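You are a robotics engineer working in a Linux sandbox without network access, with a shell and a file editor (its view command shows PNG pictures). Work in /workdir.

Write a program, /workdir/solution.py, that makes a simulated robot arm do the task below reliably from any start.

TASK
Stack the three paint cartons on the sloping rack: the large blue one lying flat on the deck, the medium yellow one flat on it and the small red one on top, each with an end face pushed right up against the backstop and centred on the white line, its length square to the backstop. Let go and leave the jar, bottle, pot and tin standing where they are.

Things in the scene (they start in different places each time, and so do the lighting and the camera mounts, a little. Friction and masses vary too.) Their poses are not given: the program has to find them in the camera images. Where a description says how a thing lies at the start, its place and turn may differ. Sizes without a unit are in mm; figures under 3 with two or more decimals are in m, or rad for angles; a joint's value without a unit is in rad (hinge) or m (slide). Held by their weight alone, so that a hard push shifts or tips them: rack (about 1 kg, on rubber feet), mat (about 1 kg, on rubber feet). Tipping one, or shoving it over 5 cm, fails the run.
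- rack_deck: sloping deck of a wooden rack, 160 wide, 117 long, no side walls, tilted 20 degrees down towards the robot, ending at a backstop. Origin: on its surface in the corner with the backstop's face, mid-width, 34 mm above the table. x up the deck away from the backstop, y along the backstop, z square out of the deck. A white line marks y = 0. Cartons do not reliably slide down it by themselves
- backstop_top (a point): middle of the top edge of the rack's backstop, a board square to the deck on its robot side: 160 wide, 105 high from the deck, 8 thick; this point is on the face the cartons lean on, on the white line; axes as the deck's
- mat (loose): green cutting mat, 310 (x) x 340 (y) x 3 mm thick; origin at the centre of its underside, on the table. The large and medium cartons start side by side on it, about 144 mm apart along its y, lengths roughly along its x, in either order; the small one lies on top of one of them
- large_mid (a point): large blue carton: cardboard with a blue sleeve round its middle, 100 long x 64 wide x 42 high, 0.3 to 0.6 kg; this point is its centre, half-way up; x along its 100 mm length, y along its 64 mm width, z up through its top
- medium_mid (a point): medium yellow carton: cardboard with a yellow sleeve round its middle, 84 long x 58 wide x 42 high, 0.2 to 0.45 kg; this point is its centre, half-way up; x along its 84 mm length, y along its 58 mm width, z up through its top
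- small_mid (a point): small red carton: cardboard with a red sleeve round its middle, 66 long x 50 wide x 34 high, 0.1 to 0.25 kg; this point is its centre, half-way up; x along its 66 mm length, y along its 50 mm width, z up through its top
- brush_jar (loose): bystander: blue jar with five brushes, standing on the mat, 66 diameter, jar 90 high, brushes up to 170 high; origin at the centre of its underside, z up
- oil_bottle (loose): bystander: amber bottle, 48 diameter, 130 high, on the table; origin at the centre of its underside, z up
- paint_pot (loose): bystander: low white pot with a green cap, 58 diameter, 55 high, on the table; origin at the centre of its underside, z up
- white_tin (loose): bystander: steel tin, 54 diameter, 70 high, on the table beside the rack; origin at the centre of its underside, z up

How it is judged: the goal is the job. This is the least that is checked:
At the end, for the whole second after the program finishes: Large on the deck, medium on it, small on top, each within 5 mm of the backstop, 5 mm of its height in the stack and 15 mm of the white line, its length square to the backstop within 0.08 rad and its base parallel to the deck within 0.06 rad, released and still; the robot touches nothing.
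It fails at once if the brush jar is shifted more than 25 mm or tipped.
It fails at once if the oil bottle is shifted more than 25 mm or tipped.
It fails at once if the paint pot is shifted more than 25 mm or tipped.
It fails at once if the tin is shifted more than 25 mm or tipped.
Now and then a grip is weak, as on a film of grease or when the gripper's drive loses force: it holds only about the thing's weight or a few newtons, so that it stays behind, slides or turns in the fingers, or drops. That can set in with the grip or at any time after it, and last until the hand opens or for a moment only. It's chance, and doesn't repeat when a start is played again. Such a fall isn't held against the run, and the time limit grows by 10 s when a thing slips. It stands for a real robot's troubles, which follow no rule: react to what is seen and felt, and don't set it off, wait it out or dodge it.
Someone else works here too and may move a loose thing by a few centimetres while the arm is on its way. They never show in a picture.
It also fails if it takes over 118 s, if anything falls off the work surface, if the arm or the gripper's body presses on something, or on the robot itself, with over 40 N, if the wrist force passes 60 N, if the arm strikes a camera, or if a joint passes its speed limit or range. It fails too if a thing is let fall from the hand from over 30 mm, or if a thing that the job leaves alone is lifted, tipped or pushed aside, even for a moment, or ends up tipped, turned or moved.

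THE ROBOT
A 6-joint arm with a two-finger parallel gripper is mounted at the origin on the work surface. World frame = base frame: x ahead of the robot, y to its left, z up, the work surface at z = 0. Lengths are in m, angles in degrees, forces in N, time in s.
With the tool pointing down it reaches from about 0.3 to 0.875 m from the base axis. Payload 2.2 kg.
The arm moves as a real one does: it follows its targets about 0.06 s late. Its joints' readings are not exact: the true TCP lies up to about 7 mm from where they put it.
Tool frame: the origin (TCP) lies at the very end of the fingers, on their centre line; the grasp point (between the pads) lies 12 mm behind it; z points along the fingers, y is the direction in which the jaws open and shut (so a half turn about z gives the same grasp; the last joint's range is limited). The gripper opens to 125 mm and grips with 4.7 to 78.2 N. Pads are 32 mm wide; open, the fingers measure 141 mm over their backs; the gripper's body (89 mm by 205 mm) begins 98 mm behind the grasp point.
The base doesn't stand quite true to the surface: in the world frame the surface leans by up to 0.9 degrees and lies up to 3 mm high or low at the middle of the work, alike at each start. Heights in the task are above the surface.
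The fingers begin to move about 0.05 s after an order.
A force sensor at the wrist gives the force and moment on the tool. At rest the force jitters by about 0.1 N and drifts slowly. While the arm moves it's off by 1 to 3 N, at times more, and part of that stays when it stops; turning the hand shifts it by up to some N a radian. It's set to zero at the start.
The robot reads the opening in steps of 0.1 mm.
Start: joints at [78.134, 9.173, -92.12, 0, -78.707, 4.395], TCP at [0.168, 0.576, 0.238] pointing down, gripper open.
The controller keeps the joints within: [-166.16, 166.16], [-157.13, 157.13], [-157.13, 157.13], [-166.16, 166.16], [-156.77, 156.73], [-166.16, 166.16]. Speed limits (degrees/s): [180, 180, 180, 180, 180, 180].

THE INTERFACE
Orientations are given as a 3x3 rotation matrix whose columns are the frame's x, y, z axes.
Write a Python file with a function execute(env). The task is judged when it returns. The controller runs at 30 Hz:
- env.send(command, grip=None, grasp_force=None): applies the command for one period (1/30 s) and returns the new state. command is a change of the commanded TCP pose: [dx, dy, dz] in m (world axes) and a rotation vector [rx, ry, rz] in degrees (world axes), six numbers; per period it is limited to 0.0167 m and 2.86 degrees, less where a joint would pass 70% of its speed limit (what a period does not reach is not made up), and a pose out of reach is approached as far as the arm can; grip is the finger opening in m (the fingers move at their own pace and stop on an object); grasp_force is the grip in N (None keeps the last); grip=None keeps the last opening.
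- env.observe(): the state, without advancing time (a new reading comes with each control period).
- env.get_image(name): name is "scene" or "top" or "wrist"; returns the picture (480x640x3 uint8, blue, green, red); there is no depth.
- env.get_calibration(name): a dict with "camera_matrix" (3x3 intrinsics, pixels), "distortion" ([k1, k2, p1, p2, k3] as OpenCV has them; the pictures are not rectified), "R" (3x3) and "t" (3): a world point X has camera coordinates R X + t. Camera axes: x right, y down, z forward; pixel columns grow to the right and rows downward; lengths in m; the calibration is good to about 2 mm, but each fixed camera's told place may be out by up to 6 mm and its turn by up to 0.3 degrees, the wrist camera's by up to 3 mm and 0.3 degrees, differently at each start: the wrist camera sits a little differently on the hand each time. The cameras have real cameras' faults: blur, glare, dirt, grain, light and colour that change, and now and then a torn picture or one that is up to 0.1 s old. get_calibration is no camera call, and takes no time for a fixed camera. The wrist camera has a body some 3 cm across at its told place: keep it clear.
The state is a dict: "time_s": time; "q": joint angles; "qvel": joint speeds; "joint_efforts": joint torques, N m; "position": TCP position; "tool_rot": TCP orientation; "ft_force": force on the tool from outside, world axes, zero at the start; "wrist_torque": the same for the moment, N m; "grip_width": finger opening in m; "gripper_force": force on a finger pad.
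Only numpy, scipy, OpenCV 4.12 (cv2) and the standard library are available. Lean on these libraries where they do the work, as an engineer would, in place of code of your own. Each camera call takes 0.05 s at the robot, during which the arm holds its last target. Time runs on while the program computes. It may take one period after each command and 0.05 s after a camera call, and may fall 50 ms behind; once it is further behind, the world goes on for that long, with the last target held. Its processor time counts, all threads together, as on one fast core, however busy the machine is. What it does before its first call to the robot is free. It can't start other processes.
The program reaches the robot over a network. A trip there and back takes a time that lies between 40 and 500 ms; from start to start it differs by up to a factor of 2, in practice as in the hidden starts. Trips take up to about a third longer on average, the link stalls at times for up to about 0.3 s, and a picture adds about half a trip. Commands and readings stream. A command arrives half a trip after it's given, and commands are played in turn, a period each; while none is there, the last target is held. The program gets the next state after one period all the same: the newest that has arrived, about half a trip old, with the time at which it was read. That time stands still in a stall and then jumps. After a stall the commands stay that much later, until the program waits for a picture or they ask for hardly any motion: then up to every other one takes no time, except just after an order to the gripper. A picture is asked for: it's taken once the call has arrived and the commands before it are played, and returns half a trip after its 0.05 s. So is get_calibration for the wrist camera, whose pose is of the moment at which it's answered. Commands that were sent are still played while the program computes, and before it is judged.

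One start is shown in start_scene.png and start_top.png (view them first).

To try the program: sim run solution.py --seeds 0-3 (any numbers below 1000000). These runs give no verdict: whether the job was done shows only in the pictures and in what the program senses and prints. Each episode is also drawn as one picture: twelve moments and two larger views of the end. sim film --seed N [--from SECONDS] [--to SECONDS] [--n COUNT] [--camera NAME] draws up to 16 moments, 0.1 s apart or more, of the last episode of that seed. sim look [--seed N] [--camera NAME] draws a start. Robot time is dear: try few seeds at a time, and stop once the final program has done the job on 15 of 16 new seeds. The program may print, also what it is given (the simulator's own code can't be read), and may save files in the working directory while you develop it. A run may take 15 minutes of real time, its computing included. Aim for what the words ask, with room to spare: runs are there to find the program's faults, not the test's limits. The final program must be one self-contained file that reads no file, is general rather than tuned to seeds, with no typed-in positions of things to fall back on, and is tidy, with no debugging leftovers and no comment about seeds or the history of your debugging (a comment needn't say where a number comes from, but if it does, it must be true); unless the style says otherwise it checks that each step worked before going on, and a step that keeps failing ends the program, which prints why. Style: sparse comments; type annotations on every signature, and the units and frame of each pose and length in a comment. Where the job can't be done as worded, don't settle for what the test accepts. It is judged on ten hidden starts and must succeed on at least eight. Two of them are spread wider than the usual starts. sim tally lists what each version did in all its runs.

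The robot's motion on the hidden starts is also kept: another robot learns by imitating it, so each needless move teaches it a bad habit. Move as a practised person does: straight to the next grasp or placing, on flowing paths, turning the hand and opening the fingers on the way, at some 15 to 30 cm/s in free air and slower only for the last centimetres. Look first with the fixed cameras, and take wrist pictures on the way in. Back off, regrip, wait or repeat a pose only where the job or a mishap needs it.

View /workdir/start_scene.png

View /workdir/start_top.png

```bash
cd /workdir; ls -la; sim --help; sim run --help; sim look --help; nproc; python3 -V
```

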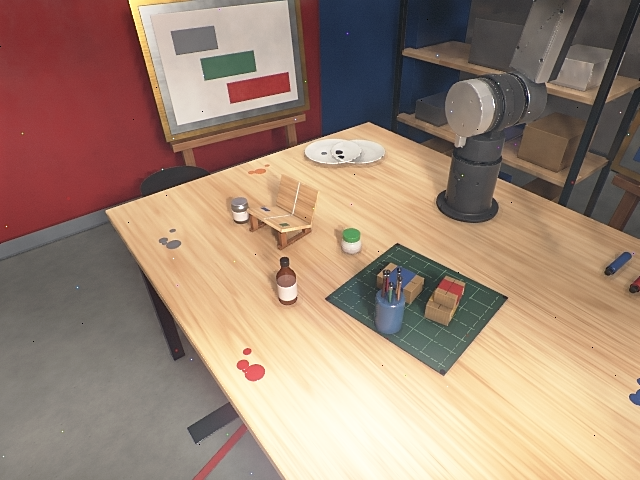

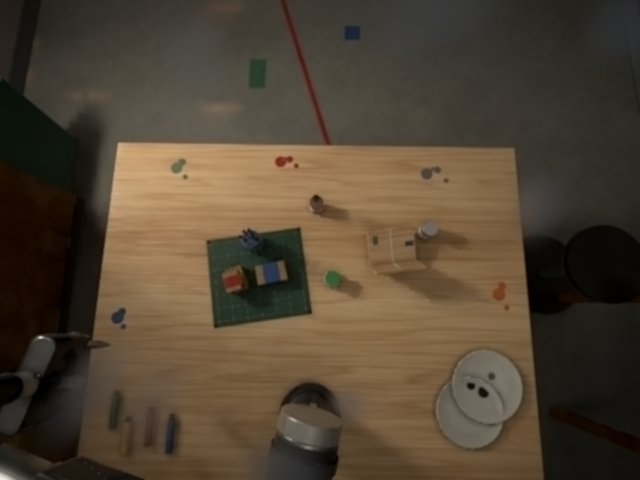

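```text
total 724
drwxr-xr-x  3 agent agent   4096 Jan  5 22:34 .
drwxr-xr-x 23 root  root    4096 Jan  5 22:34 ..
drwxr-xr-x  2 agent agent   4096 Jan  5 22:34 pics
-rw-r--r--  1 agent agent 448989 Jan  1  1970 start_scene.png
-rw-r--r--  1 agent agent 276713 Jan  1  1970 start_top.png
usage: sim [-h] {run,look,film,tally} ...

positional arguments:
  {run,look,film,tally}

options:
  -h, --help            show this help message and exit
usage: sim run [-h] [--seeds SEEDS] [--film] program

positional arguments:
  program

options:
  -h, --help     show this help message and exit
  --seeds SEEDS
  --film
usage: sim look [-h] [--seed SEED] [--camera CAMERA]

options:
  -h, --help       show this help message and exit
  --seed SEED
  --camera CAMERA
4
Python 3.13.15
```

```bash
cd /workdir; mkdir -p d; cat > probe.py <<'E'
import numpy as np, cv2, pickle, time, os
def execute(env):
    np.set_printoptions(precision=4,suppress=True)
    s=env.observe(); print(s)
    out={}
    for n in ("scene","top","wrist"):
        im=env.get_image(n); t=env.observe()['time_s']; c=env.get_calibration(n); out[n]=(im,c)
        print(n,t,env.observe()['time_s'],c, -np.array(c['R']).T@np.array(c['t']))
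    out['s']=s
    pickle.dump(out,open('d/p%d.pkl'%int(time.time()*1000),'wb'))
E
sim run probe.py --seeds 0-1; ls d pics; sim look --seed 2; sim look --seed 2 --camera wrist; sim film --help
```

```text
seed 0: ran (2.54 s)
  peaks (forces smoothed over 0.04 s; joint_speed as a share of its limit): {'wrist_N': 0.83, 'joint_speed': 0.0}
  printed:
    {'time_s': 0.0, 'q': array([ 78.1323,   9.5267, -92.6904,   0.1302, -78.6893,   4.3943]), 'qvel': array([-0.0027,  0.35  , -0.6938,  0.0863, -0.2028, -0.0038]), 'joint_efforts': array([  0.3972, -39.7014,  29.9751,  -1.7629,  -0.1351,   0.0025]), 'position': array([0.166 , 0.5707, 0.2294]), 'tool_rot': array([[ 0.2804,  0.9599, -0.0054],
           [ 0.9597, -0.2805, -0.015 ],
           [-0.0159, -0.001 , -0.9999]]), 'ft_force': array([0., 0., 0.]), 'wrist_torque': array([-0.0001, -0.0011,  0.0007]), 'gripper_force': 0.0, 'grip_width': 0.12500799999999998}
    scene 0.2333 0.2333 {'camera_matrix': array([[432.1133,   0.    , 324.1533],
           [  0.    , 431.5667, 239.7867],
           [  0.    ,   0.    ,   1.    ]]), 'distortion': array([-0.0562,  0.0644,  0.0006,  0.0008, -0.0208]), 'R': array([[-0.8034,  0.5955,  0.0016],
           [ 0.3707,  0.5022, -0.7813],
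           [-0.466 , -0.6271, -0.6242]]), 't': array([ 0.4554, -0.1179,  1.409 ])} [1.0662 0.6716 0.7866]
    top 0.6083 0.6083 {'camera_matrix': array([[349.6933,   0.    , 320.8467],
           [  0.    , 349.48  , 244.4067],
           [  0.    ,   0.    ,   1.    ]]), 'distortion': array([0., 0., 0., 0., 0.]), 'R': array([[-0.0073, -1.    ,  0.    ],
           [-0.9812,  0.0072, -0.1929],
           [ 0.1929, -0.0015, -0.9812]]), 't': array([-0.0343,  0.5757,  1.1359])} [ 0.3455 -0.0368  1.2257]
    wrist 0.925 1.15 {'camera_matrix': array([[388.8 ,   0.  , 320.45],
           [  0.  , 388.44, 241.48],
           [  0.  ,   0.  ,   1.  ]]), 'distortion': array([-0.0533,  0.0614, -0.0001,  0.0003, -0.0201]), 'R': array([[ 0.9597, -0.2811, -0.0011],
           [-0.2731, -0.9333,  0.2331],
           [-0.0666, -0.2233, -0.9725]]), 't': array([0.0143, 0.5482, 0.5772])} [0.1744 0.6446 0.4336]
seed 1: ran (2.41 s)
  peaks (forces smoothed over 0.04 s; joint_speed as a share of its limit): {'wrist_N': 0.83, 'joint_speed': 0.0}
  printed:
    {'time_s': 0.0, 'q': array([ 78.1323,   9.5268, -92.6905,   0.1302, -78.6893,   4.3945]), 'qvel': array([-0.0731,  0.3996, -0.6788,  0.1244, -0.0071,  0.085 ]), 'joint_efforts': array([  0.3985, -39.7093,  29.9781,  -1.762 ,  -0.1285,   0.0057]), 'position': array([0.166 , 0.5707, 0.2294]), 'tool_rot': array([[ 0.2804,  0.9599, -0.0054],
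           [ 0.9597, -0.2805, -0.015 ],
           [-0.0159, -0.001 , -0.9999]]), 'ft_force': array([0., 0., 0.]), 'wrist_torque': array([0.013 , 0.0086, 0.0049]), 'gripper_force': 0.0, 'grip_width': 0.12500799999999998}
    scene 0.225 0.225 {'camera_matrix': array([[432.1133,   0.    , 324.1533],
           [  0.    , 431.5667, 239.7867],
           [  0.    ,   0.    ,   1.    ]]), 'distortion': array([-0.0562,  0.0644,  0.0006,  0.0008, -0.0208]), 'R': array([[-0.7895,  0.6137, -0.0008],
           [ 0.3781,  0.4854, -0.7883],
           [-0.4834, -0.6227, -0.6153]]), 't': array([ 0.4475, -0.128 ,  1.3819])} [1.0698 0.648  0.7498]
    top 0.5167 0.5167 {'camera_matrix': array([[349.6933,   0.    , 320.8467],
           [  0.    , 349.48  , 244.4067],
           [  0.    ,   0.    ,   1.    ]]), 'distortion': array([0., 0., 0., 0., 0.]), 'R': array([[-0.0201, -0.9998, -0.0053],
           [-0.9796,  0.0208, -0.2   ],
           [ 0.2001,  0.0011, -0.9798]]), 't': array([-0.0134,  0.5703,  1.1566])} [ 0.3269 -0.0266  1.2472]
    wrist 0.8083 1.0167 {'camera_matrix': array([[388.8 ,   0.  , 320.45],
           [  0.  , 388.44, 241.48],
           [  0.  ,   0.  ,   1.  ]]), 'distortion': array([-0.0533,  0.0614, -0.0001,  0.0003, -0.0201]), 'R': array([[ 0.9597, -0.2811, -0.0011],
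           [-0.2731, -0.9333,  0.2332],
           [-0.0666, -0.2235, -0.9724]]), 't': array([0.0143, 0.5481, 0.5772])} [0.1744 0.6446 0.4335]
2 run
d:
p1799188576369.pkl
p1799188576388.pkl

pics:
picture: /workdir/pics/look_1.png
picture: /workdir/pics/look_2.png
usage: sim film [-h] [--seed SEED] [--from START] [--to STOP] [--n N]
                [--camera CAMERA]

options:
  -h, --help       show this help message and exit
  --seed SEED
  --from START
  --to STOP
  --n N
  --camera CAMERA
```

```bash
cd /workdir; sed -i 's/print(s)/pass/; s/^        print.*/        print(t)/' probe.py; sed -i 's/int(time.time()\*1000)/time.time_ns()/' probe.py; sim run probe.py --seeds 2-11 | grep -v peaks | tr '\n' ' '; cat > m.py <<'E'
import pickle,glob,cv2,numpy as np
fs=sorted(glob.glob('d/p*.pkl'))
T=[];S=[]
for f in fs:
    o=pickle.load(open(f,'rb'))
    T.append(cv2.resize(o['top'][0][150:370,170:490],None,fx=2,fy=2,interpolation=cv2.INTER_CUBIC))
    S.append(cv2.resize(o['scene'][0][150:370,200:520],None,fx=2,fy=2,interpolation=cv2.INTER_CUBIC))
for n,A in(('T',T),('S',S)):
    cv2.imwrite(f'pics/{n}.png',np.vstack([np.hstack(A[i:i+3]) for i in range(0,12,3)]))
E
python3 m.py
```

View /workdir/pics/T.png

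View /workdir/pics/S.png

View /workdir/pics/look_2.png

View /workdir/pics/look_1.png

```text
seed 2: ran (2.68 s)   printed:     0.2917     0.65     1.0 seed 3: ran (2.38 s)   printed:     0.225     0.4833     0.8083 seed 4: ran (2.78 s)   printed:     0.2917     0.7583     1.1417 seed 5: ran (3.16 s)   printed:     0.4667     0.9417     1.425 seed 6: ran (2.57 s)   printed:     0.175     0.5167     0.8 seed 7: ran (2.37 s)   printed:     0.25     0.5167     0.8083 seed 8: ran (2.88 s)   printed:     0.3167     0.75     1.225 seed 9: ran (2.53 s)   printed:     0.275     0.6083     0.9417 seed 10: ran (2.86 s)   printed:     0.2833     0.7417     1.175 seed 11: ran (3.09 s)   printed:     0.35     0.8583     1.35 10 run
```

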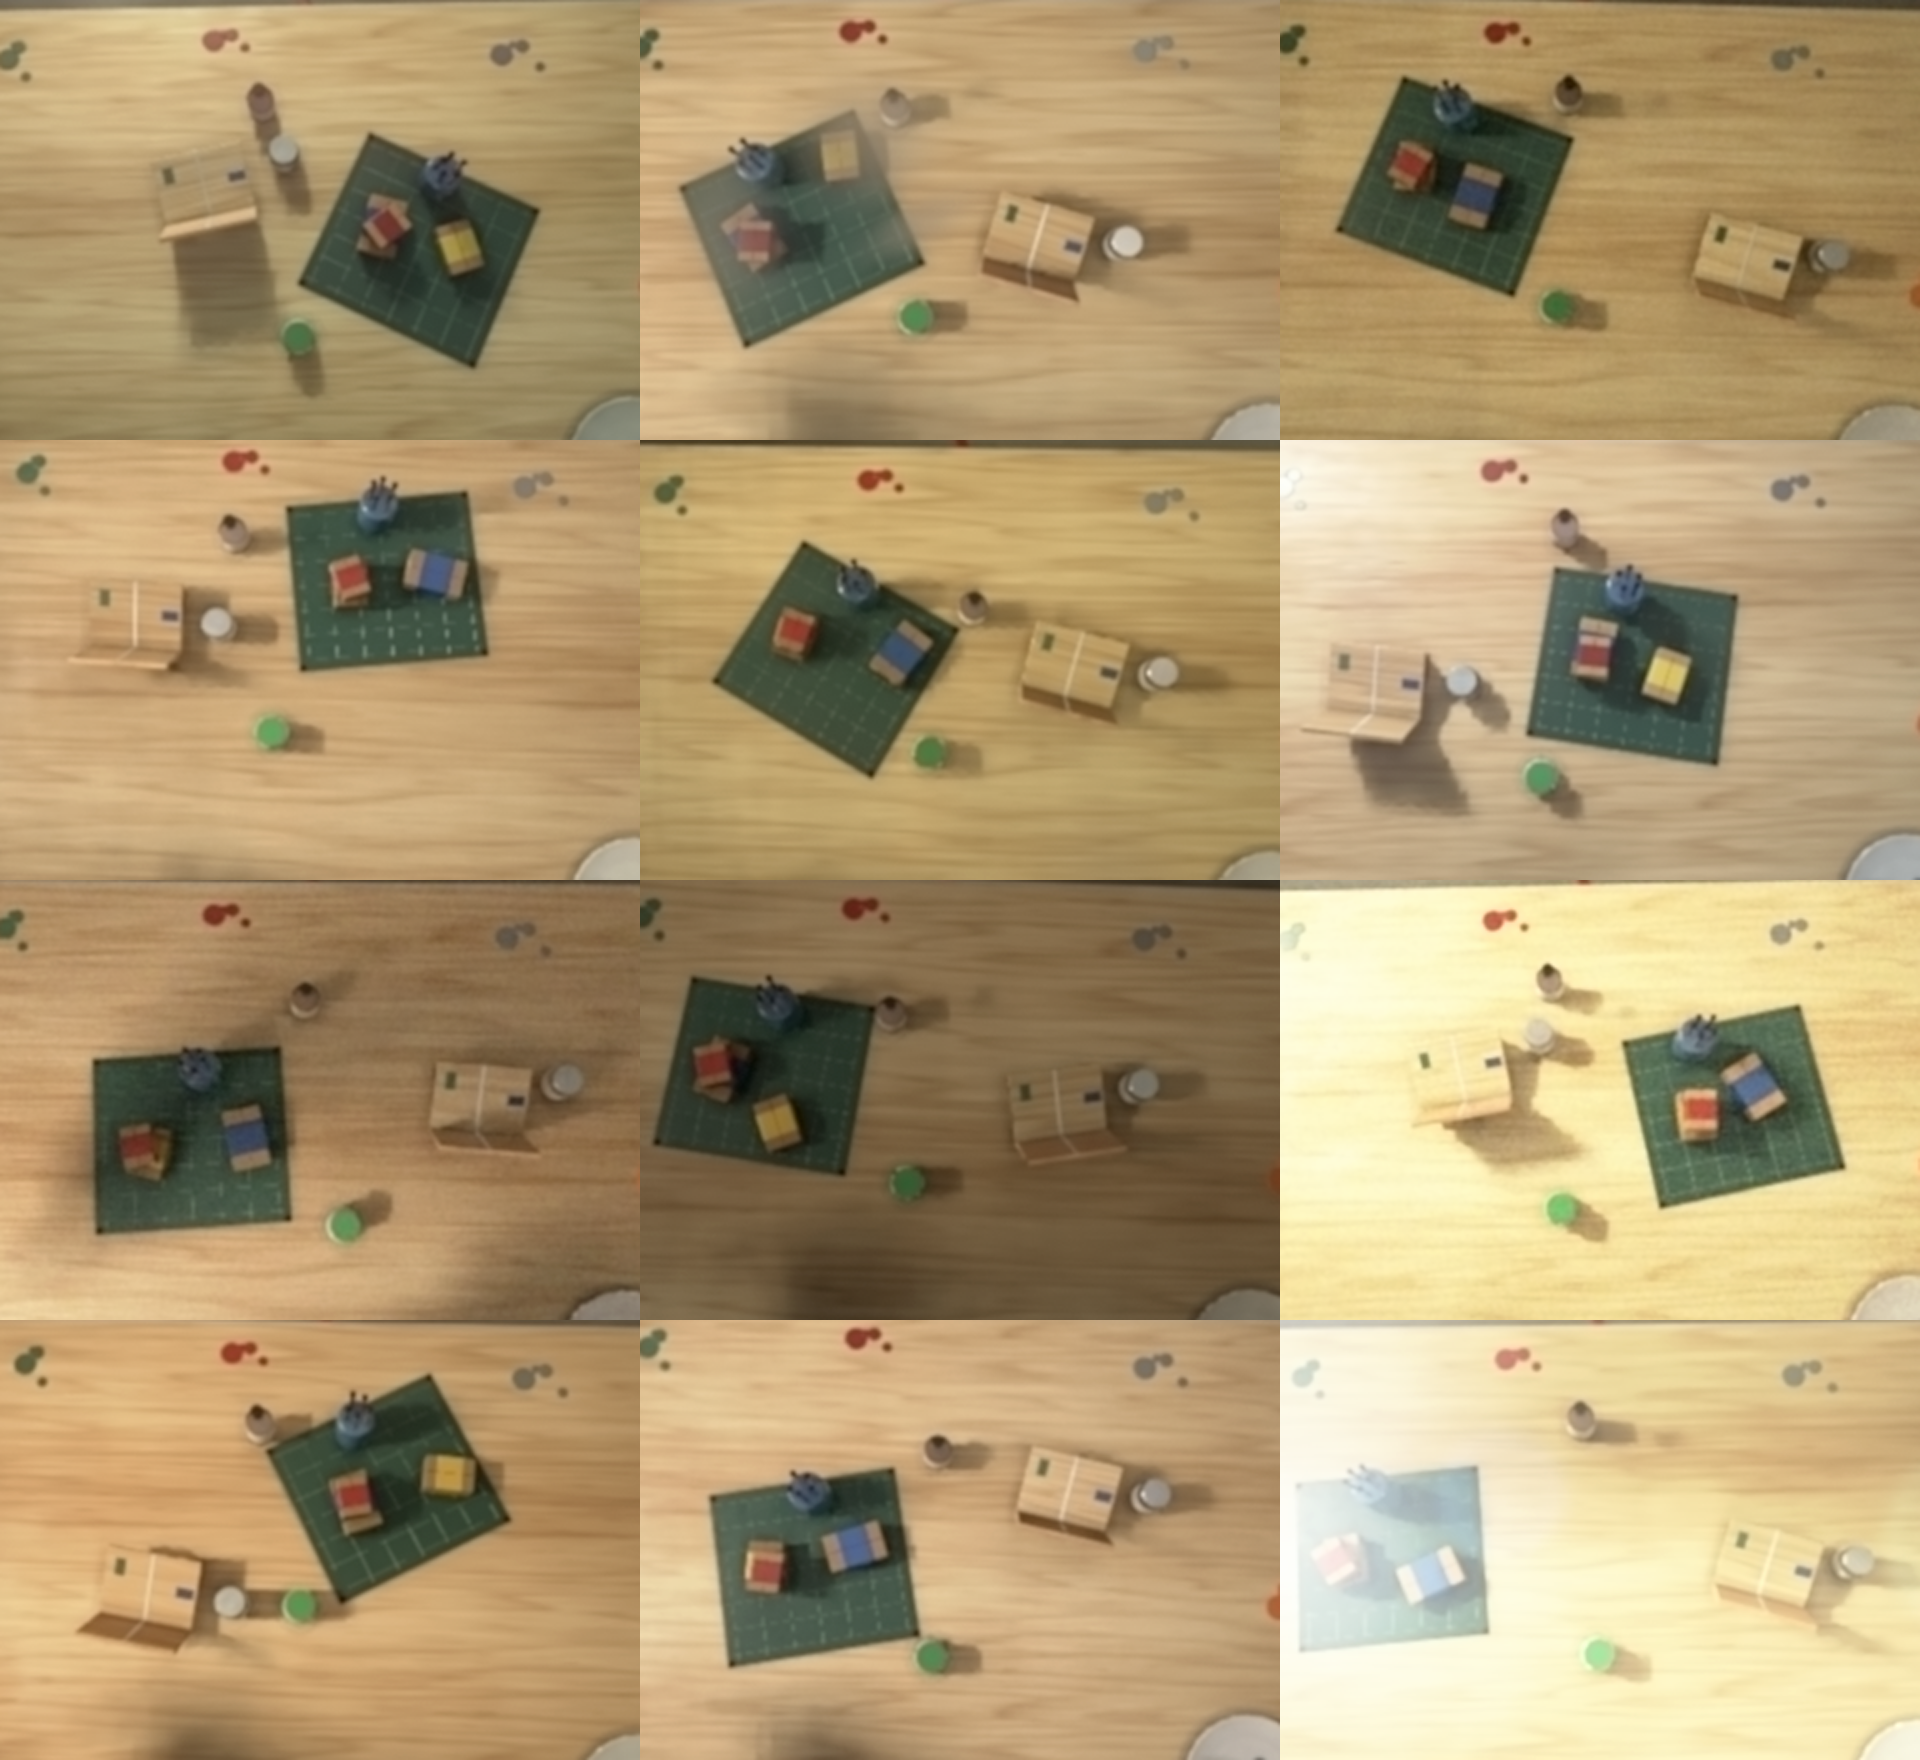

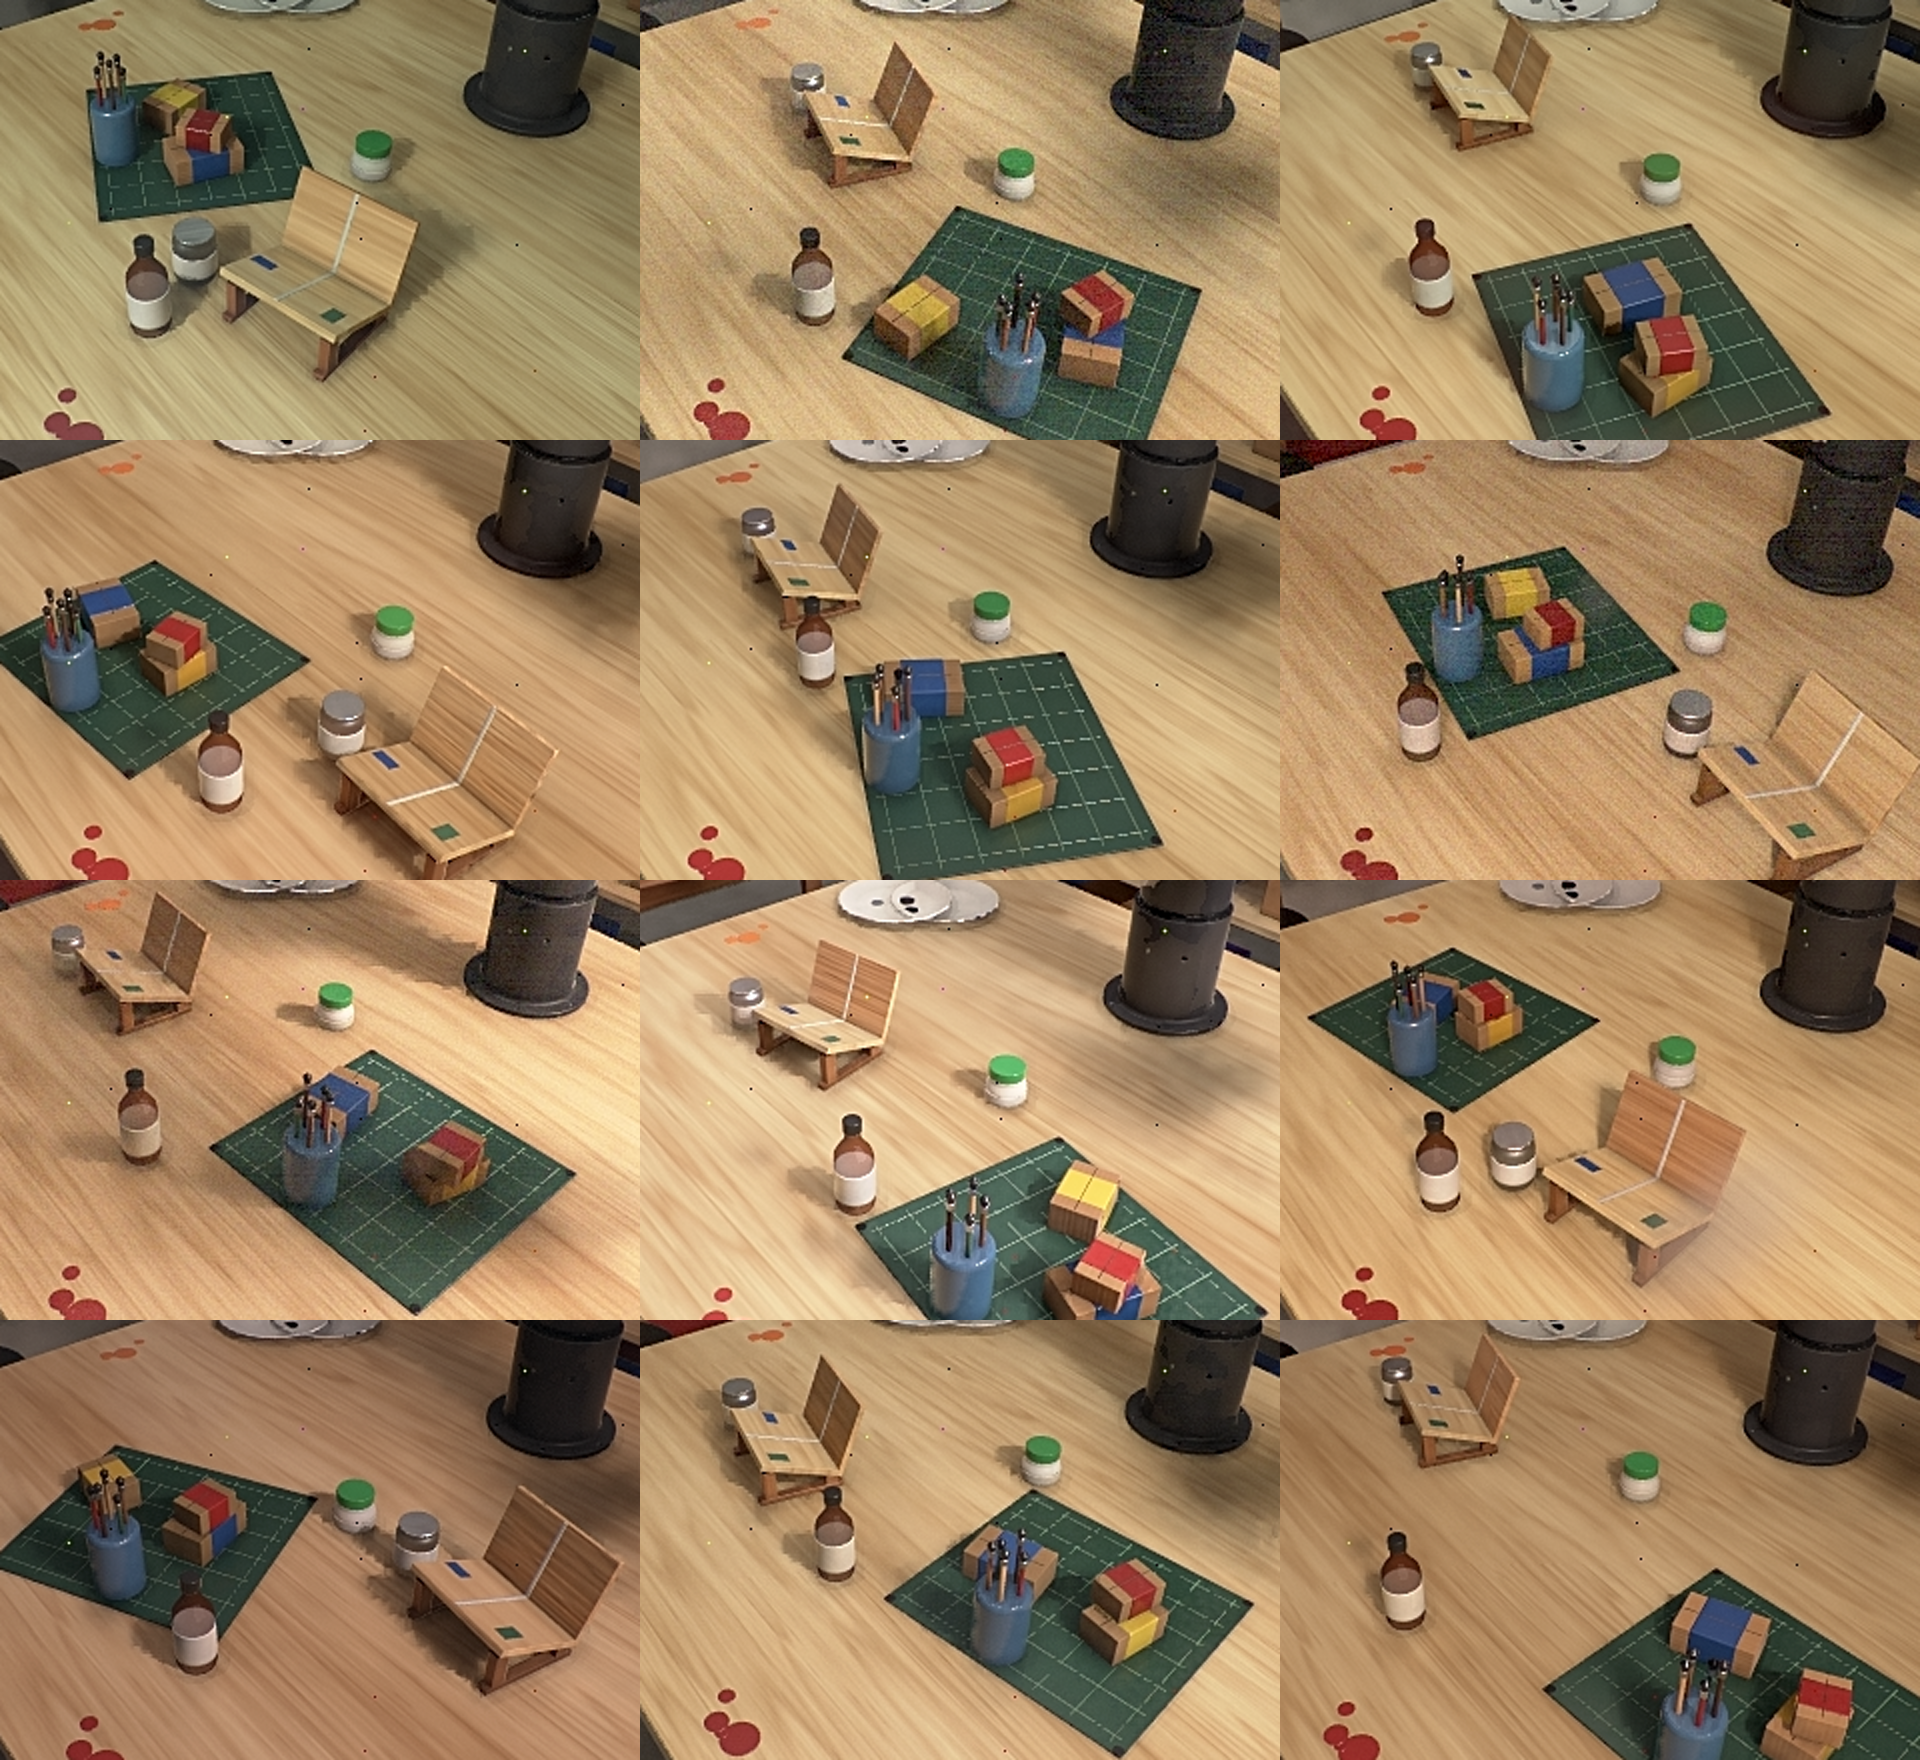

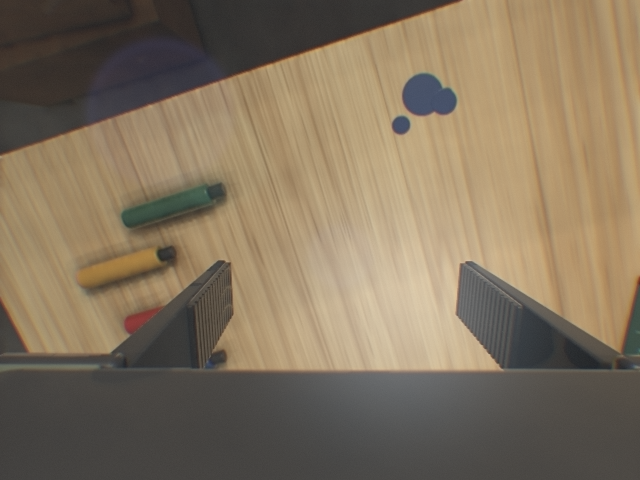

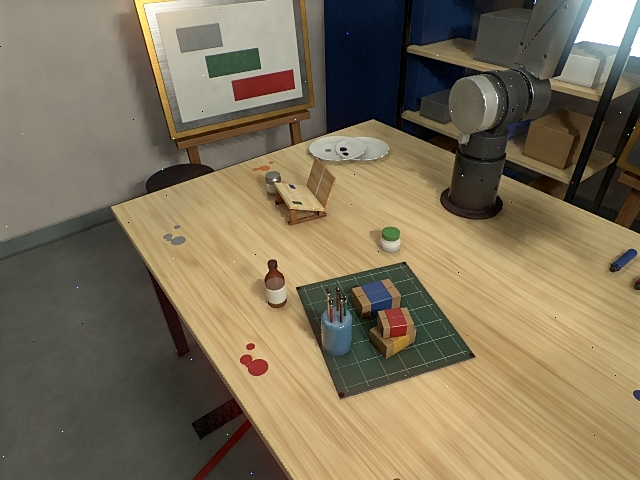

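```bash
cd /workdir; cat > m2.py <<'E'
import pickle,glob,cv2,numpy as np
np.set_printoptions(precision=4,suppress=True)
fs=sorted(glob.glob('d/p*.pkl'))
def bp(c,u,v,z):
    d=c['R'].T@np.linalg.inv(c['camera_matrix'])@[u,v,1];o=-c['R'].T@c['t'];return o+d*(z-o[2])/d[2]
for f in fs[:2]:
    o=pickle.load(open(f,'rb'));print(o['top'][1]['t'])
o=pickle.load(open(fs[0],'rb'));c=o['top'][1]
for n,(u,v,z) in dict(red=(386,222,.079),yel=(460,247,.045),l0=(211,216,.034),l1=(200,157,.074),jar=(441,177,.09)).items(): print(n,bp(c,170+u/2,150+v/2,z))
E
python3 m2.py
```

```text
[-0.0134  0.5703  1.1566]
[-0.0343  0.5757  1.1359]
red [ 0.5053 -0.1663  0.079 ]
yel [ 0.4643 -0.2958  0.045 ]
l0 [0.5293 0.1352 0.034 ]
l1 [0.6264 0.1495 0.074 ]
jar [ 0.5787 -0.2614  0.09  ]
```

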